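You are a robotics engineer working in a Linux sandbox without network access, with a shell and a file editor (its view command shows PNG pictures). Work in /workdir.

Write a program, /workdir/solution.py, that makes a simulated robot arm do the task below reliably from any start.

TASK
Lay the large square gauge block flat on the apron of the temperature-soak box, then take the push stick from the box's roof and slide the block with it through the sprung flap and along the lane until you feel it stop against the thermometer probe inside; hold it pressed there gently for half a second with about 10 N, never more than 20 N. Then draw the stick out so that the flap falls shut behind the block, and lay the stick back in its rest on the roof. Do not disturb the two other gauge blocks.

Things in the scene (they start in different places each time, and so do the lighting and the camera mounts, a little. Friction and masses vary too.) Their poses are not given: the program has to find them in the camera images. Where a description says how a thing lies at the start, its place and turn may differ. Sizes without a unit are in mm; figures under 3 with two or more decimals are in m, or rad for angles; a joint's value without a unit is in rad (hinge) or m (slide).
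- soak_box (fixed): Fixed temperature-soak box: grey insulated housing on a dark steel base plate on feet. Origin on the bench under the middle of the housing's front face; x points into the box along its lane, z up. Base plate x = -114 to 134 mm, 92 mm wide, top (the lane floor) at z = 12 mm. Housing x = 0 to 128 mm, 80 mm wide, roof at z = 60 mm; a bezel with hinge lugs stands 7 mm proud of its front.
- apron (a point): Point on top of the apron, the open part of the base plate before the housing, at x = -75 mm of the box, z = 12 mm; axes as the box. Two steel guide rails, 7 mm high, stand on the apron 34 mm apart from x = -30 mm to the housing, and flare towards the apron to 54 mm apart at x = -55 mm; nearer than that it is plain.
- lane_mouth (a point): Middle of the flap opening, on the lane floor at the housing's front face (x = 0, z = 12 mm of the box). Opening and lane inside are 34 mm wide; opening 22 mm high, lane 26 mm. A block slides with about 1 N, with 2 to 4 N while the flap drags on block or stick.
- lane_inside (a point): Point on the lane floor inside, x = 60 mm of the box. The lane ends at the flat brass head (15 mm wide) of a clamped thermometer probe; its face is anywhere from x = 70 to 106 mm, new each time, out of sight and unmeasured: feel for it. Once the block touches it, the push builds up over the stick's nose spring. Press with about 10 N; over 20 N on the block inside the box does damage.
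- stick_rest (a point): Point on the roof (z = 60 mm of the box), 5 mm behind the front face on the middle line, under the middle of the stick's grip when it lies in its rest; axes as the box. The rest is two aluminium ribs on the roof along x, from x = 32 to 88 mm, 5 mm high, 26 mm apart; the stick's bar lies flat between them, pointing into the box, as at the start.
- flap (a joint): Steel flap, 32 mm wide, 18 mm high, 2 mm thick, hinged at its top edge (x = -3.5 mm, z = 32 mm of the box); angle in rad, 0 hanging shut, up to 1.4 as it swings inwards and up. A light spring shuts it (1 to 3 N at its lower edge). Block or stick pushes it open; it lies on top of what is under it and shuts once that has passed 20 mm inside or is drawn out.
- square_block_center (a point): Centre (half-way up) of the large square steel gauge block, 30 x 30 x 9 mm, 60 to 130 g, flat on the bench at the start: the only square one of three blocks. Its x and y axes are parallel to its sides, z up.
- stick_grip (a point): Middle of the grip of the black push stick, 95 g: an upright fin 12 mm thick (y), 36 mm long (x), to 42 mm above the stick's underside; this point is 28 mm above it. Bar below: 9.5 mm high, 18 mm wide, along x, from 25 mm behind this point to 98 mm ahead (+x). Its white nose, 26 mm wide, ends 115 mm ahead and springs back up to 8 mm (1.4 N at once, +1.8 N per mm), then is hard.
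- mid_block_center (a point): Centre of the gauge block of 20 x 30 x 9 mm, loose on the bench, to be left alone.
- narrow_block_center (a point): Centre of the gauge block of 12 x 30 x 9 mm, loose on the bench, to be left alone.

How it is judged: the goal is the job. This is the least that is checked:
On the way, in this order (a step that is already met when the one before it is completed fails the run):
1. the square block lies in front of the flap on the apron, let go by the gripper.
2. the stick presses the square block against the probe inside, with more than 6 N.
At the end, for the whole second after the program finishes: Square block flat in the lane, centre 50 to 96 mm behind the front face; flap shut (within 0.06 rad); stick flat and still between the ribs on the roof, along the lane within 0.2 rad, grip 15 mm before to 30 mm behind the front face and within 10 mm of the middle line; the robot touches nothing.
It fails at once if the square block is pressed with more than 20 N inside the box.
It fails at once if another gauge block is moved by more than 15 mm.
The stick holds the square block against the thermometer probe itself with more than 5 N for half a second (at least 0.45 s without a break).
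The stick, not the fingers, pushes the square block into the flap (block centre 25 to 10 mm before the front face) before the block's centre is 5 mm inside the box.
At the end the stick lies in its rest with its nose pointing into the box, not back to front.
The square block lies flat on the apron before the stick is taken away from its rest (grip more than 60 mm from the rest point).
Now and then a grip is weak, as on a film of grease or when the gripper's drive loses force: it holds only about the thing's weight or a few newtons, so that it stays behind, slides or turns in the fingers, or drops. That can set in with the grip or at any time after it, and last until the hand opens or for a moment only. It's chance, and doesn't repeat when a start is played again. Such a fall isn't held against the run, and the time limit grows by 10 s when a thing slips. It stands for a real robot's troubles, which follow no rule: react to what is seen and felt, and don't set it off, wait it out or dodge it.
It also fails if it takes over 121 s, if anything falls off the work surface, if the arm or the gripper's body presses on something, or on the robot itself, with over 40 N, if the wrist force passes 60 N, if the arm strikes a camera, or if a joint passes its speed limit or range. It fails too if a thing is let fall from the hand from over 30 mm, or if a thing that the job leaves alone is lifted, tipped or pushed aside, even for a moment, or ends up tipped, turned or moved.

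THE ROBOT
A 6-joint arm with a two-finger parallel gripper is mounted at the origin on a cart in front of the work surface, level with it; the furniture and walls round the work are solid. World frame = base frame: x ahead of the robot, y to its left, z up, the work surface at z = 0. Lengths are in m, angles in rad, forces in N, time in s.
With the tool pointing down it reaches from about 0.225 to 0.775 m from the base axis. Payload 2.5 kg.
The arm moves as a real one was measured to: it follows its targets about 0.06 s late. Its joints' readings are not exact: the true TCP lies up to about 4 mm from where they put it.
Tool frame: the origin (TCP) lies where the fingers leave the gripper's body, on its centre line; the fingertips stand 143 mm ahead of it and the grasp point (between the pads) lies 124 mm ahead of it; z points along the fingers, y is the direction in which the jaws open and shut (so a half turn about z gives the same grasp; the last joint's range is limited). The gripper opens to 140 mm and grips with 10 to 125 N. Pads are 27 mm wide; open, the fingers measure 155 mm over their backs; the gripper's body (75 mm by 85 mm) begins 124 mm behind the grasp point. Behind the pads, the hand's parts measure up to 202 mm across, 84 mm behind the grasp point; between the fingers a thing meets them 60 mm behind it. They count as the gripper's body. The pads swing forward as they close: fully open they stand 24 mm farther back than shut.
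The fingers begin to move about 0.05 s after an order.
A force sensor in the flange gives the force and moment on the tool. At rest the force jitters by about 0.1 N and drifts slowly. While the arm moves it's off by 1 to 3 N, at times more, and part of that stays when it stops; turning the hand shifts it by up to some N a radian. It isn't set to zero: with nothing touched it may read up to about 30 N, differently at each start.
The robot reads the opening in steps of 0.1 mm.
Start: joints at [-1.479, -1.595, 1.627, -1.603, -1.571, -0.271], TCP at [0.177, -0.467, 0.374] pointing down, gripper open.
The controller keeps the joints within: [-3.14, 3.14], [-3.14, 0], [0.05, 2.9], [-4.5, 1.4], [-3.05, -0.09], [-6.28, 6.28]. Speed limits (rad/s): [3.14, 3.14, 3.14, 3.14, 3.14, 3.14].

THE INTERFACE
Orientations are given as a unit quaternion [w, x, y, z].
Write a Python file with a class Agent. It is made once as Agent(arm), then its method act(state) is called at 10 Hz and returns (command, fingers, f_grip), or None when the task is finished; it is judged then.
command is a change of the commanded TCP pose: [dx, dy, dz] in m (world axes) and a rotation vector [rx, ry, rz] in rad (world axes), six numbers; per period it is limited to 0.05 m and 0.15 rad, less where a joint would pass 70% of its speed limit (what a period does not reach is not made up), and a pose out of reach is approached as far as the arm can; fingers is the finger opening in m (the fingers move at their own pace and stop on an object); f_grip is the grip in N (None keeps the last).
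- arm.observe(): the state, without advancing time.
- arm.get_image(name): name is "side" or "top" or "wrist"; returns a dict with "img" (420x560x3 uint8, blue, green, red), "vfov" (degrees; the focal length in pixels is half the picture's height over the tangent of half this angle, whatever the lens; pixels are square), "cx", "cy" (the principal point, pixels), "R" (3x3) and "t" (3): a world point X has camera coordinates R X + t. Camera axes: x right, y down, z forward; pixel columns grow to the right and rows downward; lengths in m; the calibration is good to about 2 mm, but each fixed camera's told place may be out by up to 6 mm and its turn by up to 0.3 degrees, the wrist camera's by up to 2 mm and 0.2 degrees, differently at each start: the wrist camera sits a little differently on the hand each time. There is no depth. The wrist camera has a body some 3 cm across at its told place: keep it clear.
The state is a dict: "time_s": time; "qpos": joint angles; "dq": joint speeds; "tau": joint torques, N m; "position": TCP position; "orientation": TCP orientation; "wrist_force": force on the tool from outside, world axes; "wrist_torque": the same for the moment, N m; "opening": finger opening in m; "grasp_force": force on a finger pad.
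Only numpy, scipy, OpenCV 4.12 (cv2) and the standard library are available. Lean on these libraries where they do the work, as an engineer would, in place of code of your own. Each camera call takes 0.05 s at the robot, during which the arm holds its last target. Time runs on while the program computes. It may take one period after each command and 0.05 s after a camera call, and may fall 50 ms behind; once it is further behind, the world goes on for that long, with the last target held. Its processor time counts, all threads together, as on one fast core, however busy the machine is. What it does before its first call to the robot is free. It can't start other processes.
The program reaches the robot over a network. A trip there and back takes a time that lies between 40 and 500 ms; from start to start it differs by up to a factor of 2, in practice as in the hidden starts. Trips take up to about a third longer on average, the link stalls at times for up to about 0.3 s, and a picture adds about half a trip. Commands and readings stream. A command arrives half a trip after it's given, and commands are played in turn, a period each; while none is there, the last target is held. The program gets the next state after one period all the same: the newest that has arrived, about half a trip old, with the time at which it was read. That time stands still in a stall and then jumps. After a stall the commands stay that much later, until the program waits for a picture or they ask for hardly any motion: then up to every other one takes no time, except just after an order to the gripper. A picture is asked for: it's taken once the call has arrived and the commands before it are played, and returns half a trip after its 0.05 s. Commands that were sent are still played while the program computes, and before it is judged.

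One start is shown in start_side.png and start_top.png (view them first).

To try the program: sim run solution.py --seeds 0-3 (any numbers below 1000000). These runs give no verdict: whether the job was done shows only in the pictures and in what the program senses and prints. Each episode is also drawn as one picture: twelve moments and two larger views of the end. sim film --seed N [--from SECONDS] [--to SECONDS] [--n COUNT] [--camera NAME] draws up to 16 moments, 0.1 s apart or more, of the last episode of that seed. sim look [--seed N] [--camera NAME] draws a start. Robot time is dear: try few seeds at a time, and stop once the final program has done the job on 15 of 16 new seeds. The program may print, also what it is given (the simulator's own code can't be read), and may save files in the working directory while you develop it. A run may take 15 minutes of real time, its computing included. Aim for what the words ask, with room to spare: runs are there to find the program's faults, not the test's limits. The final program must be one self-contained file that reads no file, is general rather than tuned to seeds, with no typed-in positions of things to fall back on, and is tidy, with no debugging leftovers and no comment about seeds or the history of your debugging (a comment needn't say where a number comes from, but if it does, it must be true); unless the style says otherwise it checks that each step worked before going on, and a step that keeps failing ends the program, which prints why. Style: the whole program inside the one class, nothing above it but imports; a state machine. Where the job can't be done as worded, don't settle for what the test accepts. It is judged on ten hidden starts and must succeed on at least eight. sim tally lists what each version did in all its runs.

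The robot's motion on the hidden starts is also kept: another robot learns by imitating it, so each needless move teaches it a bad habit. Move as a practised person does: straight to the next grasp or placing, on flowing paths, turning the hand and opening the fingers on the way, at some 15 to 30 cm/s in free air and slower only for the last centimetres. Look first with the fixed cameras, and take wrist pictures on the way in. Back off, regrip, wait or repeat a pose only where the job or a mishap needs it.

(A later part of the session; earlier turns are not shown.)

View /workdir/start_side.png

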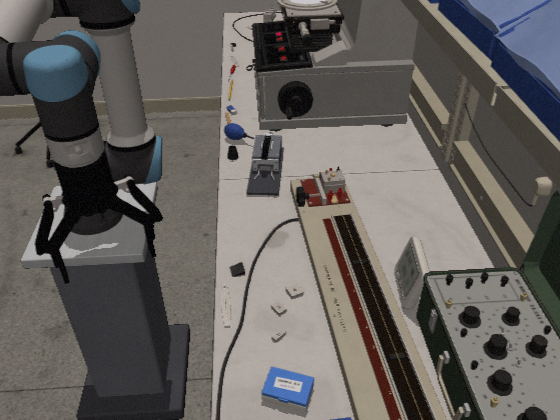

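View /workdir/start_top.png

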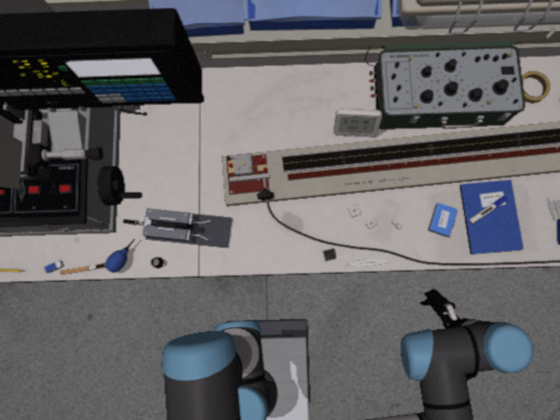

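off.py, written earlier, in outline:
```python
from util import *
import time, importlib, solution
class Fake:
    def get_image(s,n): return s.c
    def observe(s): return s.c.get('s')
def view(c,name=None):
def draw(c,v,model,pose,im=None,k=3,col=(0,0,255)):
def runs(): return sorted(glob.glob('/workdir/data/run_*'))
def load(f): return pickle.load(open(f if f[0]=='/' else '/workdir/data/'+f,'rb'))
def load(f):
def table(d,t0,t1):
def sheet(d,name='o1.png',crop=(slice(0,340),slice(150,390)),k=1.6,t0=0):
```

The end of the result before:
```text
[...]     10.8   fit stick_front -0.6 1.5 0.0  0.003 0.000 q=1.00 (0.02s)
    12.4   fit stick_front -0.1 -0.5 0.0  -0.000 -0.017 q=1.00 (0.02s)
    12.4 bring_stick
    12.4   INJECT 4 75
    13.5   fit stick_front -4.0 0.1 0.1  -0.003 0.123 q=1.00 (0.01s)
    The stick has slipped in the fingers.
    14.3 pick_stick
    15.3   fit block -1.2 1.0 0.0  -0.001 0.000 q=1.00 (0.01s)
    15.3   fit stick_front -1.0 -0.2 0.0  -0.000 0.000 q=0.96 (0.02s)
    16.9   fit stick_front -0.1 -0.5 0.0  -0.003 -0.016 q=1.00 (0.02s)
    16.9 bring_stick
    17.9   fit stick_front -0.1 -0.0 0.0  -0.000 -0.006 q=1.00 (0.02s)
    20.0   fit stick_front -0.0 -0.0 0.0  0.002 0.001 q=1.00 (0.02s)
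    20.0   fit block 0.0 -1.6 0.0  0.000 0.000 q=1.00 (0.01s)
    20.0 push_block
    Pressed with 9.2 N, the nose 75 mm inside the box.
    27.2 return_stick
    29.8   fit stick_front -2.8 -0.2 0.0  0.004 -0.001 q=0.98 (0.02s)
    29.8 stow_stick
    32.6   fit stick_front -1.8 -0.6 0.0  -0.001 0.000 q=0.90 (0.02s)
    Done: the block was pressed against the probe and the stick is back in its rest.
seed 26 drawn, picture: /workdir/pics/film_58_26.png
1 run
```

```bash
cd /workdir; python3 -c "
from off import *
d=load('run_1799223086.8448.pkl'); table(d,11.6,13); sheet(d,'a.png')
d=load('run_1799223086.8809.pkl'); table(d,11.6,13); sheet(d,'b.png')
d=load('run_1799223086.6164.pkl');  sheet(d,'c.png')
d=load('run_1799223086.8304.pkl'); table(d,27,29.9)
cv2.imwrite('o1.png',np.vstack([cv2.imread(n+'.png') for n in 'abc']))
"
```

View /workdir/o1.png

```text
11.65 cmd  -252.8  -10.9   18.3  at  -260.3   -8.4   56.1  F   0.0   0.0   0.0  M  0.00  0.00  0.00  op  50.0/ 50 g  0.0
11.74 cmd  -252.8  -10.9   13.4  at  -258.5   -9.1   48.5  F  -0.3  -0.1  -0.5  M -0.01 -0.02  0.02  op  50.0/ 50 g  0.0
11.82 cmd  -252.8  -10.9    8.7  at  -256.3   -9.9   38.8  F  -0.5  -1.8  -1.8  M -0.05 -0.05  0.03  op  50.0/ 50 g  0.0
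11.94 cmd  -252.8  -10.9    5.3  at  -253.7  -10.5   26.3  F   0.3  -0.7  -1.8  M -0.03 -0.07  0.00  op  50.0/ 50 g  0.0
12.05 cmd  -252.8  -10.9    4.1  at  -252.8  -10.8   18.6  F  -0.2   0.2  -1.8  M -0.03 -0.05  0.01  op  50.0/ 50 g  0.0
12.14 cmd  -252.8  -10.9    4.0  at  -252.8  -10.9   14.0  F   0.2  -0.1  -1.7  M -0.02 -0.04  0.00  op  50.0/ 50 g  0.0
12.24 cmd  -252.8  -10.9    4.0  at  -252.8  -10.9    9.4  F   0.4  -0.5  -1.5  M -0.02 -0.04  0.01  op  50.0/  0 g  0.0
12.34 cmd  -252.8  -10.9    4.0  at  -253.0  -11.3    6.3  F   5.5  10.4  31.1  M  2.77 -1.22 -0.01  op  49.9/ 50 g 16.3
12.44 cmd  -252.8  -10.9    4.0  at  -253.1  -11.8    6.0  F   8.0  20.4  49.3  M  5.66 -2.19 -0.02  op  49.9/ 50 g 25.4
12.55 cmd  -252.8  -10.9    4.3  at  -253.1  -11.8    6.0  F   8.1  20.4  48.1  M  5.80 -2.17 -0.04  op  49.9/ 50 g 24.8
11.65 cmd  -136.0   11.0   34.9  at  -141.0   12.8   60.0  F   0.0   0.0   0.0  M  0.00  0.00  0.00  op  50.0/ 50 g  0.0
11.75 cmd  -134.4   10.4   24.8  at  -140.8   12.6   59.4  F  -0.4  -0.1   0.7  M -0.00  0.01 -0.00  op  50.0/ 50 g  0.0
11.86 cmd  -133.8   10.2   18.3  at  -140.0   12.2   55.0  F  -0.5   0.4   0.7  M -0.02  0.03 -0.00  op  50.0/ 50 g  0.0
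11.96 cmd  -133.8   10.2   13.3  at  -138.2   11.5   45.8  F   0.1  -0.1   0.1  M -0.01 -0.00 -0.00  op  50.0/ 50 g  0.0
12.05 cmd  -133.8   10.2    8.7  at  -136.0   10.9   34.8  F  -0.2  -0.2  -1.4  M  0.00 -0.03 -0.00  op  50.0/ 50 g  0.0
12.15 cmd  -133.8   10.2    5.3  at  -134.4   10.6   24.8  F  -0.2  -0.1  -1.5  M  0.01 -0.04 -0.01  op  50.0/ 50 g  0.0
12.26 cmd  -133.8   10.2    4.1  at  -133.8   10.3   17.7  F  -0.3   0.5  -1.1  M -0.00 -0.02 -0.00  op  50.0/ 50 g  0.0
12.37 cmd  -133.8   10.2    4.0  at  -133.8   10.2   12.4  F  -0.7  -0.4  -0.4  M -0.00 -0.01  0.01  op  50.0/ 50 g  0.0
27.02 cmd   -38.4    0.0   30.0  at   -40.0   -0.3   30.3  F   0.0   0.0   0.0  M  0.00  0.00  0.00  op   9.5/  0 g 60.8
27.11 cmd   -38.3   -0.0   30.0  at   -40.0   -0.3   30.3  F   0.1  -0.1  -0.0  M -0.01 -0.00 -0.01  op   9.5/  0 g 60.8
27.23 cmd   -38.5    0.0   30.0  at   -40.0   -0.3   30.3  F  -0.0  -0.2   0.2  M  0.00  0.05  0.00  op   9.5/  0 g 60.8
27.33 cmd   -40.7    0.0   30.0  at   -39.9   -0.3   30.3  F  -0.2  -0.4   0.0  M  0.01  0.09  0.00  op   9.5/  0 g 60.8
27.42 cmd   -46.6    0.0   30.0  at   -39.9   -0.3   30.3  F  -1.0  -0.0   0.2  M  0.06  0.25  0.01  op   9.5/  0 g 60.9
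27.52 cmd   -54.5    0.0   30.0  at   -39.8   -0.3   30.4  F  -0.6   0.1   0.0  M  0.07  0.28  0.02  op   9.5/  0 g 60.9
27.62 cmd   -62.6    0.0   30.0  at   -39.9   -0.3   30.4  F  -0.0  -0.2  -0.0  M  0.03  0.12  0.01  op   9.5/  0 g 60.9
27.73 cmd   -70.7   -0.0   30.0  at   -40.9   -0.2   30.2  F   6.2  -0.8  -2.3  M -0.25 -1.79 -0.10  op   9.5/  0 g 60.6
27.83 cmd   -78.5    0.0   30.0  at   -45.1   -0.1   30.0  F  12.9  -1.7  -4.5  M -0.40 -4.00 -0.15  op   9.5/  0 g 60.4
27.94 cmd   -85.1    0.0   30.0  at   -52.6    0.0   29.9  F  13.0  -0.7  -4.4  M -0.31 -4.08 -0.15  op   9.5/  0 g 60.4
28.02 cmd   -89.9    0.0   30.0  at   -59.2    0.0   29.9  F  12.9  -1.3  -4.0  M -0.32 -4.05 -0.15  op   9.5/  0 g 60.4
28.12 cmd   -94.0    0.0   30.0  at   -66.7    0.0   29.9  F  12.8  -1.7  -3.7  M -0.32 -4.07 -0.14  op   9.5/  0 g 60.4
28.23 cmd   -98.0    0.0   30.0  at   -75.9    0.0   29.9  F  13.1  -0.6  -3.6  M -0.32 -4.05 -0.15  op   9.5/  0 g 60.4
28.32 cmd  -102.1    0.0   30.0  at   -81.8    0.0   29.9  F  13.6  -0.6  -3.6  M -0.31 -4.09 -0.14  op   9.5/  0 g 60.4
28.42 cmd  -107.2    0.0   30.0  at   -87.5   -0.0   30.0  F  12.0  -0.5  -2.8  M -0.34 -3.54 -0.13  op   9.5/  0 g 60.4
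28.53 cmd  -115.0    0.0   30.0  at   -92.5   -0.0   29.9  F  13.9  -0.9  -3.5  M -0.32 -4.15 -0.13  op   9.5/  0 g 60.4
28.63 cmd  -124.3    0.0   30.8  at   -96.6    0.0   29.9  F  13.7  -0.8  -3.5  M -0.32 -4.13 -0.13  op   9.5/  0 g 60.4
28.74 cmd  -130.9    0.0   37.2  at  -100.9    0.0   29.9  F  13.7  -1.1  -3.0  M -0.31 -4.17 -0.14  op   9.5/  0 g 60.5
28.83 cmd  -132.9    0.0   51.6  at  -105.4    0.0   29.9  F  10.7  -1.1  -3.3  M -0.25 -3.36 -0.12  op   9.5/  0 g 60.5
28.93 cmd  -133.0    0.0   69.2  at  -112.0   -0.0   30.0  F  10.2  -1.0  -2.8  M -0.32 -3.41 -0.14  op   9.5/  0 g 60.5
29.03 cmd  -133.0    0.0   82.5  at  -121.5    0.0   30.5  F  11.5  -1.1  -5.4  M -0.34 -3.33 -0.13  op   9.5/  0 g 60.4
29.13 cmd  -133.0    0.0   87.6  at  -128.8    0.2   35.0  F  10.2  -1.3  -6.0  M -0.35 -3.28 -0.15  op   9.5/  0 g 60.4
29.23 cmd  -133.0    0.0   88.0  at  -132.3    0.3   46.9  F  10.0  -0.7  -5.1  M -0.30 -3.34 -0.15  op   9.5/  0 g 60.4
29.33 cmd  -132.5    0.0   88.0  at  -133.0    0.1   63.7  F  11.1   0.0  -4.8  M -0.25 -3.41 -0.16  op   9.5/ 11 g 60.4
29.75 cmd  -126.9    0.0   88.0  at  -133.0    0.0   88.0  F  11.0  -1.1  -4.8  M -0.30 -3.40 -0.15  op   9.5/ 11 g 60.4
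```

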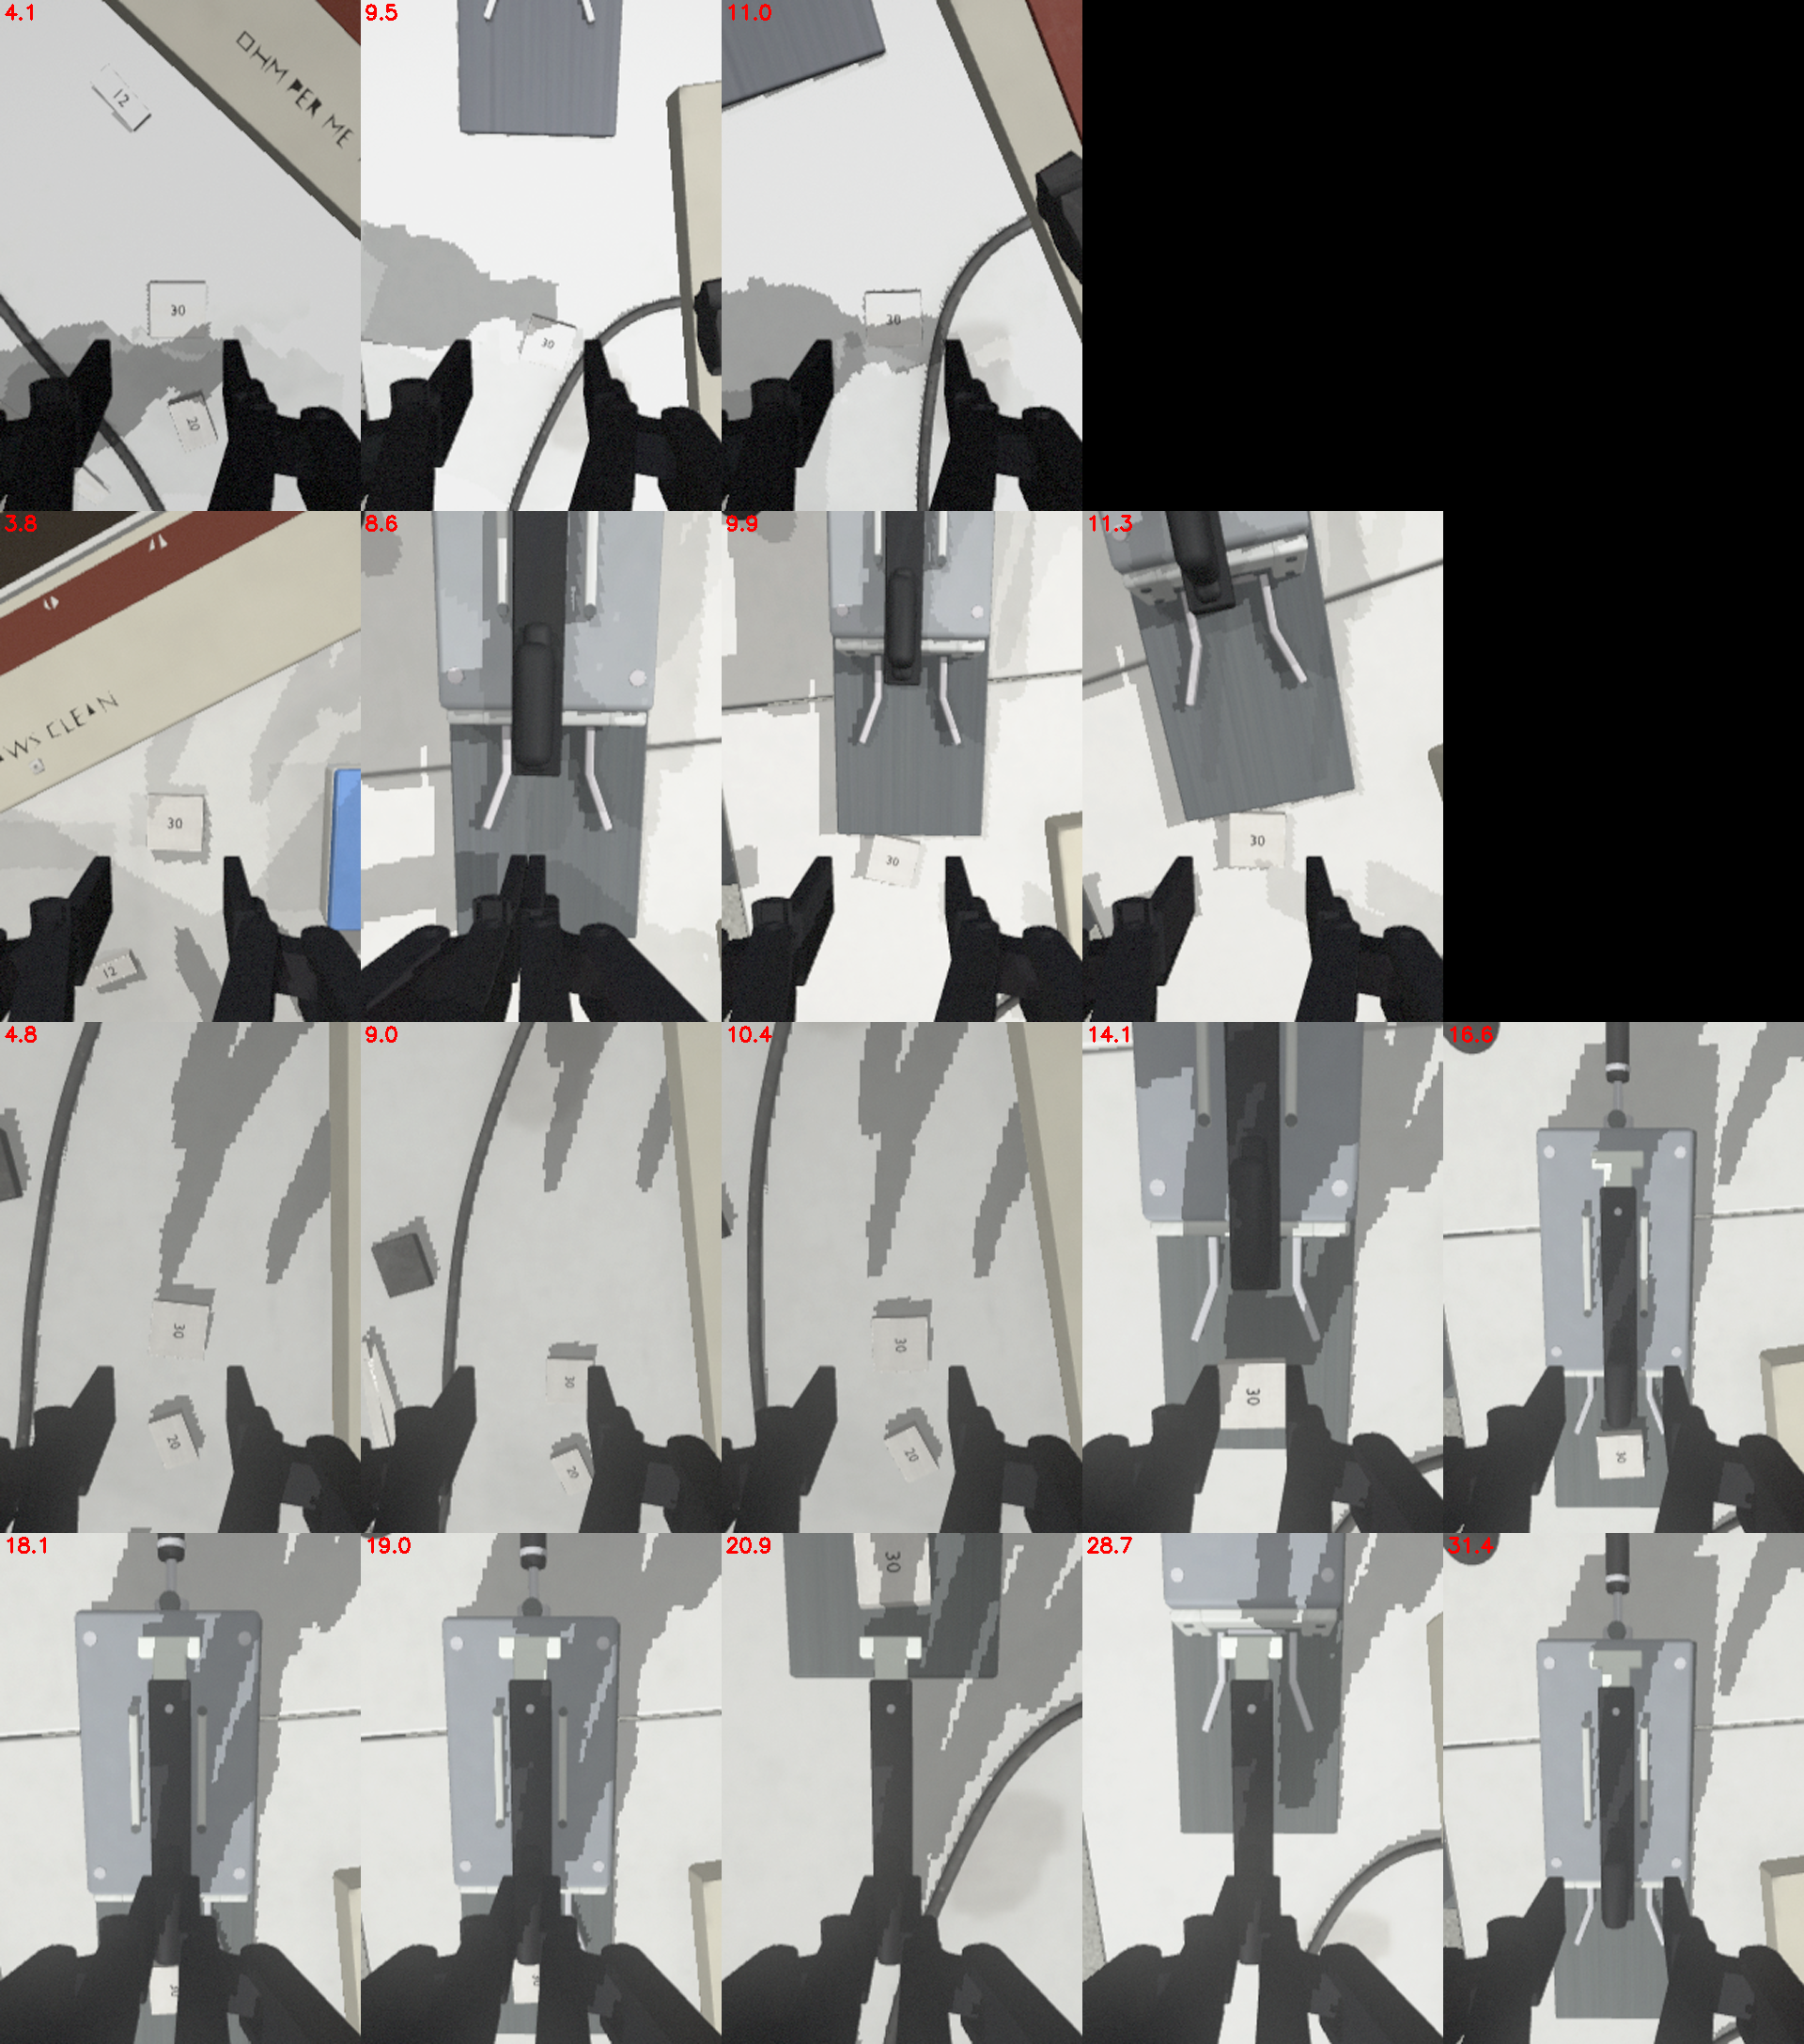

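```bash
cd /workdir; python3 -c "
from off import *
d=load('run_1799223086.8304.pkl'); table(d,19.9,27)" | cut -c1-24,33-
```

```text
20.12 cmd  -214.8    0.0 at  -216.0    0.1   29.9  F   0.0   0.0   0.0  M  0.00  0.00  0.00  op  10.9/  0 g 26.2
20.23 cmd  -211.8    0.0 at  -216.0    0.0   29.9  F  -0.2  -0.4  -0.0  M -0.02 -0.00  0.00  op  11.6/  0 g  9.2
20.34 cmd  -207.8    0.0 at  -216.0    0.0   29.9  F  -0.4  -0.2  -0.2  M -0.01  0.00 -0.00  op  11.6/  0 g  8.2
20.43 cmd  -203.7    0.0 at  -215.9    0.0   29.9  F  -0.6  -0.1  -0.1  M -0.01  0.06 -0.01  op  11.6/  0 g  8.2
20.53 cmd  -199.1    0.0 at  -215.1    0.0   29.9  F  -0.6  -0.3  -0.1  M -0.00  0.08  0.00  op  11.6/  0 g  8.2
20.64 cmd  -193.5    0.0 at  -212.4    0.1   29.9  F  -0.7  -0.2   0.0  M  0.02  0.10 -0.01  op  11.6/  0 g  8.2
20.73 cmd  -187.5    0.0 at  -209.0    0.0   29.9  F  -0.0  -0.8  -0.4  M -0.00  0.05  0.01  op  11.6/  0 g  8.2
20.83 cmd  -181.4    0.0 at  -204.9    0.0   29.9  F  -0.5  -0.8  -0.2  M  0.00  0.05  0.01  op  11.6/  0 g  8.2
20.93 cmd  -175.3    0.0 at  -200.9    0.0   30.0  F  -0.9  -0.1  -0.2  M  0.00  0.12 -0.01  op  11.6/  0 g  8.2
21.03 cmd  -169.3    0.0 at  -195.7    0.0   29.9  F  -0.6  -0.6   0.0  M  0.00  0.14  0.00  op  11.6/  0 g  8.2
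21.13 cmd  -163.2    0.0 at  -189.8    0.0   29.9  F  -0.1  -0.6   0.6  M -0.01  0.13  0.01  op  11.6/  0 g  8.2
21.23 cmd  -157.1    0.0 at  -183.8    0.0   29.9  F  -0.7  -0.4  -0.4  M -0.00  0.13 -0.00  op  11.6/  0 g  8.2
21.33 cmd  -151.1    0.0 at  -177.7   -0.0   30.0  F   0.0  -0.2  -0.0  M -0.01  0.13 -0.01  op  11.6/  0 g  8.2
21.43 cmd  -145.0    0.0 at  -172.1    0.0   30.0  F  -1.2  -0.2  -0.4  M  0.00  0.13 -0.00  op  11.6/  0 g  8.2
21.53 cmd  -138.9    0.0 at  -165.6    0.0   30.0  F  -1.0   0.3  -0.4  M -0.00  0.13  0.01  op  11.6/  0 g  8.2
21.62 cmd  -132.9    0.0 at  -160.0    0.0   30.0  F  -0.7  -0.5  -0.6  M  0.01  0.11  0.01  op  11.6/  0 g  8.2
21.73 cmd  -126.8    0.0 at  -153.9   -0.0   30.0  F  -0.6  -0.4   0.3  M -0.00  0.13 -0.00  op  11.6/  0 g  8.2
21.83 cmd  -120.7    0.0 at  -147.4   -0.0   30.0  F  -2.8  -0.8   1.9  M  0.06  0.84  0.04  op   9.5/  0 g 60.6
21.93 cmd  -114.7    0.0 at  -141.6   -0.1   30.1  F  -2.7  -0.3   1.9  M  0.00  0.90  0.02  op   9.5/  0 g 60.5
22.03 cmd  -108.6    0.0 at  -135.6   -0.2   30.1  F  -3.8  -0.5   1.3  M -0.00  0.84 -0.01  op   9.5/  0 g 60.5
22.12 cmd  -102.5   -0.0 at  -129.9   -0.1   30.1  F  -1.8  -0.4   1.5  M -0.01  0.46 -0.01  op   9.5/  0 g 60.5
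22.23 cmd   -96.5    0.0 at  -123.3   -0.1   30.1  F  -1.4   0.2   1.5  M -0.00  0.46  0.00  op   9.5/  0 g 60.5
22.34 cmd   -90.5    0.0 at  -116.7   -0.1   30.1  F  -1.5  -0.7   0.9  M  0.00  0.46  0.01  op   9.5/  0 g 60.5
22.43 cmd   -85.4    0.0 at  -111.2   -0.1   30.1  F  -1.4  -0.2   1.7  M -0.01  0.46  0.02  op   9.5/  0 g 60.5
22.53 cmd   -82.2    0.0 at  -105.1   -0.1   30.1  F  -2.2   0.3   1.3  M  0.01  0.46 -0.02  op   9.5/  0 g 60.5
22.63 cmd   -80.1    0.0 at   -99.0   -0.1   30.1  F  -2.1  -0.6   1.5  M -0.01  0.53 -0.00  op   9.5/  0 g 60.6
22.71 cmd   -78.6    0.0 at   -94.5   -0.1   30.1  F  -2.3  -0.6   1.7  M -0.01  0.52  0.02  op   9.5/  0 g 60.6
22.84 cmd   -78.0    0.0 at   -87.3   -0.1   30.1  F  -2.7   0.5   2.1  M -0.02  0.79 -0.01  op   9.5/  0 g 60.6
22.94 cmd   -78.0    0.0 at   -83.4   -0.1   30.1  F  -2.2  -0.5   1.1  M -0.01  0.47 -0.00  op   9.5/  0 g 60.6
23.03 cmd   -76.7   -0.0 at   -81.1   -0.1   30.1  F  -1.7  -0.4   1.1  M -0.01  0.49  0.01  op   9.5/  0 g 60.6
23.13 cmd   -75.4    0.0 at   -79.4   -0.1   30.1  F  -1.9  -0.3   1.3  M -0.01  0.50 -0.00  op   9.5/  0 g 60.6
23.23 cmd   -74.1   -0.0 at   -78.5   -0.1   30.0  F  -2.1  -0.2   1.4  M -0.00  0.49  0.00  op   9.5/  0 g 60.5
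23.33 cmd   -72.8    0.0 at   -78.3   -0.1   30.1  F  -2.2  -0.2   1.4  M  0.00  0.49  0.00  op   9.5/  0 g 60.5
23.43 cmd   -71.6   -0.0 at   -77.6   -0.1   30.0  F  -1.6  -0.3   1.2  M -0.01  0.51 -0.00  op   9.5/  0 g 60.5
23.53 cmd   -70.3    0.0 at   -76.1   -0.1   30.1  F  -2.3  -0.3   1.3  M -0.01  0.50 -0.00  op   9.5/  0 g 60.5
23.62 cmd   -69.0   -0.0 at   -74.9   -0.1   30.1  F  -1.9  -0.6   1.4  M -0.01  0.49  0.02  op   9.5/  0 g 60.5
23.72 cmd   -67.8    0.0 at   -73.8   -0.1   30.0  F  -2.3  -0.6   1.3  M -0.00  0.49  0.01  op   9.5/  0 g 60.5
23.83 cmd   -66.5   -0.0 at   -72.3   -0.1   30.1  F  -2.2  -0.3   1.3  M -0.00  0.49  0.00  op   9.5/  0 g 60.5
23.94 cmd   -65.2    0.0 at   -70.9   -0.1   30.1  F  -2.1  -0.6   1.1  M -0.01  0.49  0.01  op   9.5/  0 g 60.5
24.03 cmd   -63.9   -0.0 at   -69.7   -0.1   30.1  F  -2.1  -0.3   1.2  M -0.02  0.49  0.01  op   9.5/  0 g 60.5
24.13 cmd   -62.6    0.0 at   -68.5   -0.1   30.1  F  -1.7  -0.6   1.4  M -0.01  0.49  0.01  op   9.5/  0 g 60.5
24.23 cmd   -61.3   -0.0 at   -67.2   -0.1   30.0  F  -2.0  -0.4   1.5  M  0.00  0.48  0.01  op   9.5/  0 g 60.5
24.32 cmd   -60.1   -0.0 at   -66.0   -0.1   30.0  F  -1.8  -0.8   1.7  M -0.01  0.49  0.02  op   9.5/  0 g 60.5
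24.43 cmd   -58.8    0.0 at   -64.6   -0.1   30.1  F  -2.2  -0.7   2.2  M -0.03  0.50  0.02  op   9.5/  0 g 60.5
24.53 cmd   -57.5   -0.0 at   -63.3   -0.1   30.0  F  -2.2  -0.6   1.5  M -0.01  0.49  0.00  op   9.5/  0 g 60.5
24.63 cmd   -56.2    0.0 at   -62.0   -0.1   30.0  F  -2.3  -0.4   1.4  M -0.01  0.48 -0.01  op   9.5/  0 g 60.5
24.73 cmd   -55.0    0.0 at   -60.8   -0.1   30.0  F  -2.7  -0.4   1.1  M -0.01  0.48 -0.00  op   9.5/  0 g 60.5
24.82 cmd   -53.7   -0.0 at   -59.6   -0.1   30.0  F  -2.4  -0.0   1.2  M -0.01  0.48 -0.01  op   9.5/  0 g 60.5
24.93 cmd   -52.6    0.0 at   -58.3   -0.1   30.0  F  -2.8  -0.3   1.0  M -0.01  0.47 -0.02  op   9.5/  0 g 60.5
25.03 cmd   -51.3   -0.0 at   -56.9   -0.1   30.0  F  -2.3  -0.3   1.1  M -0.00  0.46 -0.01  op   9.5/  0 g 60.5
25.13 cmd   -50.0    0.0 at   -55.7   -0.1   30.0  F  -1.9  -0.4   0.6  M -0.00  0.45  0.01  op   9.5/  0 g 60.5
25.22 cmd   -48.7    0.0 at   -54.7   -0.1   30.0  F  -1.8   0.1   1.2  M -0.00  0.46 -0.01  op   9.5/  0 g 60.5
25.33 cmd   -47.4   -0.0 at   -53.3   -0.1   30.1  F  -2.1  -0.3   1.1  M -0.01  0.46 -0.01  op   9.5/  0 g 60.5
25.41 cmd   -46.3    0.0 at   -52.3   -0.1   30.0  F  -2.2  -0.3   1.0  M -0.01  0.46 -0.01  op   9.5/  0 g 60.5
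25.52 cmd   -45.0   -0.0 at   -50.9   -0.1   30.1  F  -1.9  -0.3   1.1  M -0.01  0.47  0.00  op   9.5/  0 g 60.5
25.62 cmd   -43.7    0.0 at   -49.6   -0.1   30.0  F  -1.8  -0.3   1.2  M -0.01  0.45  0.00  op   9.5/  0 g 60.5
25.73 cmd   -42.4   -0.0 at   -48.1   -0.1   30.0  F  -2.2  -0.4   1.0  M -0.01  0.45  0.01  op   9.5/  0 g 60.5
25.82 cmd   -41.1   -0.0 at   -47.1   -0.1   30.1  F  -1.9  -0.5   1.2  M -0.01  0.44  0.01  op   9.5/  0 g 60.5
25.82 cmd   -40.7    0.0 at   -47.1   -0.1   30.1  F  -1.9  -0.5   1.2  M -0.01  0.44  0.01  op   9.5/  0 g 60.5
26.02 cmd   -39.4   -0.0 at   -44.5   -0.1   30.0  F  -3.3  -0.2   1.7  M  0.05  0.93  0.02  op   9.5/  0 g 60.6
26.13 cmd   -38.8   -0.0 at   -44.1   -0.1   30.1  F  -4.1   0.0   1.8  M  0.11  1.18  0.04  op   9.5/  0 g 60.6
26.21 cmd   -38.5   -0.0 at   -43.6   -0.1   30.1  F  -4.9  -0.0   2.1  M  0.13  1.47  0.06  op   9.5/  0 g 60.6
26.32 cmd   -38.4    0.0 at   -42.5   -0.1   30.2  F  -7.0   0.4   2.4  M  0.20  2.17  0.10  op   9.5/  0 g 60.7
26.43 cmd   -38.4   -0.0 at   -41.8   -0.2   30.2  F  -8.5   0.7   3.4  M  0.24  2.57  0.10  op   9.5/  0 g 60.7
26.52 cmd   -38.5   -0.0 at   -41.0   -0.2   30.3  F -10.2   0.6   4.4  M  0.28  3.05  0.12  op   9.5/  0 g 60.8
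26.63 cmd   -38.6   -0.0 at   -40.3   -0.3   30.3  F -11.5   0.4   4.0  M  0.32  3.44  0.14  op   9.5/  0 g 60.8
26.73 cmd   -38.6   -0.0 at   -40.1   -0.3   30.3  F -11.8   0.6   4.3  M  0.34  3.61  0.15  op   9.5/  0 g 60.8
26.82 cmd   -38.6   -0.0 at   -39.9   -0.3   30.3  F -12.0   0.7   4.4  M  0.35  3.66  0.16  op   9.5/  0 g 60.9
26.93 cmd   -38.5    0.0 at   -40.0   -0.3   30.3  F -11.7   0.5   4.4  M  0.33  3.53  0.15  op   9.5/  0 g 60.8
```

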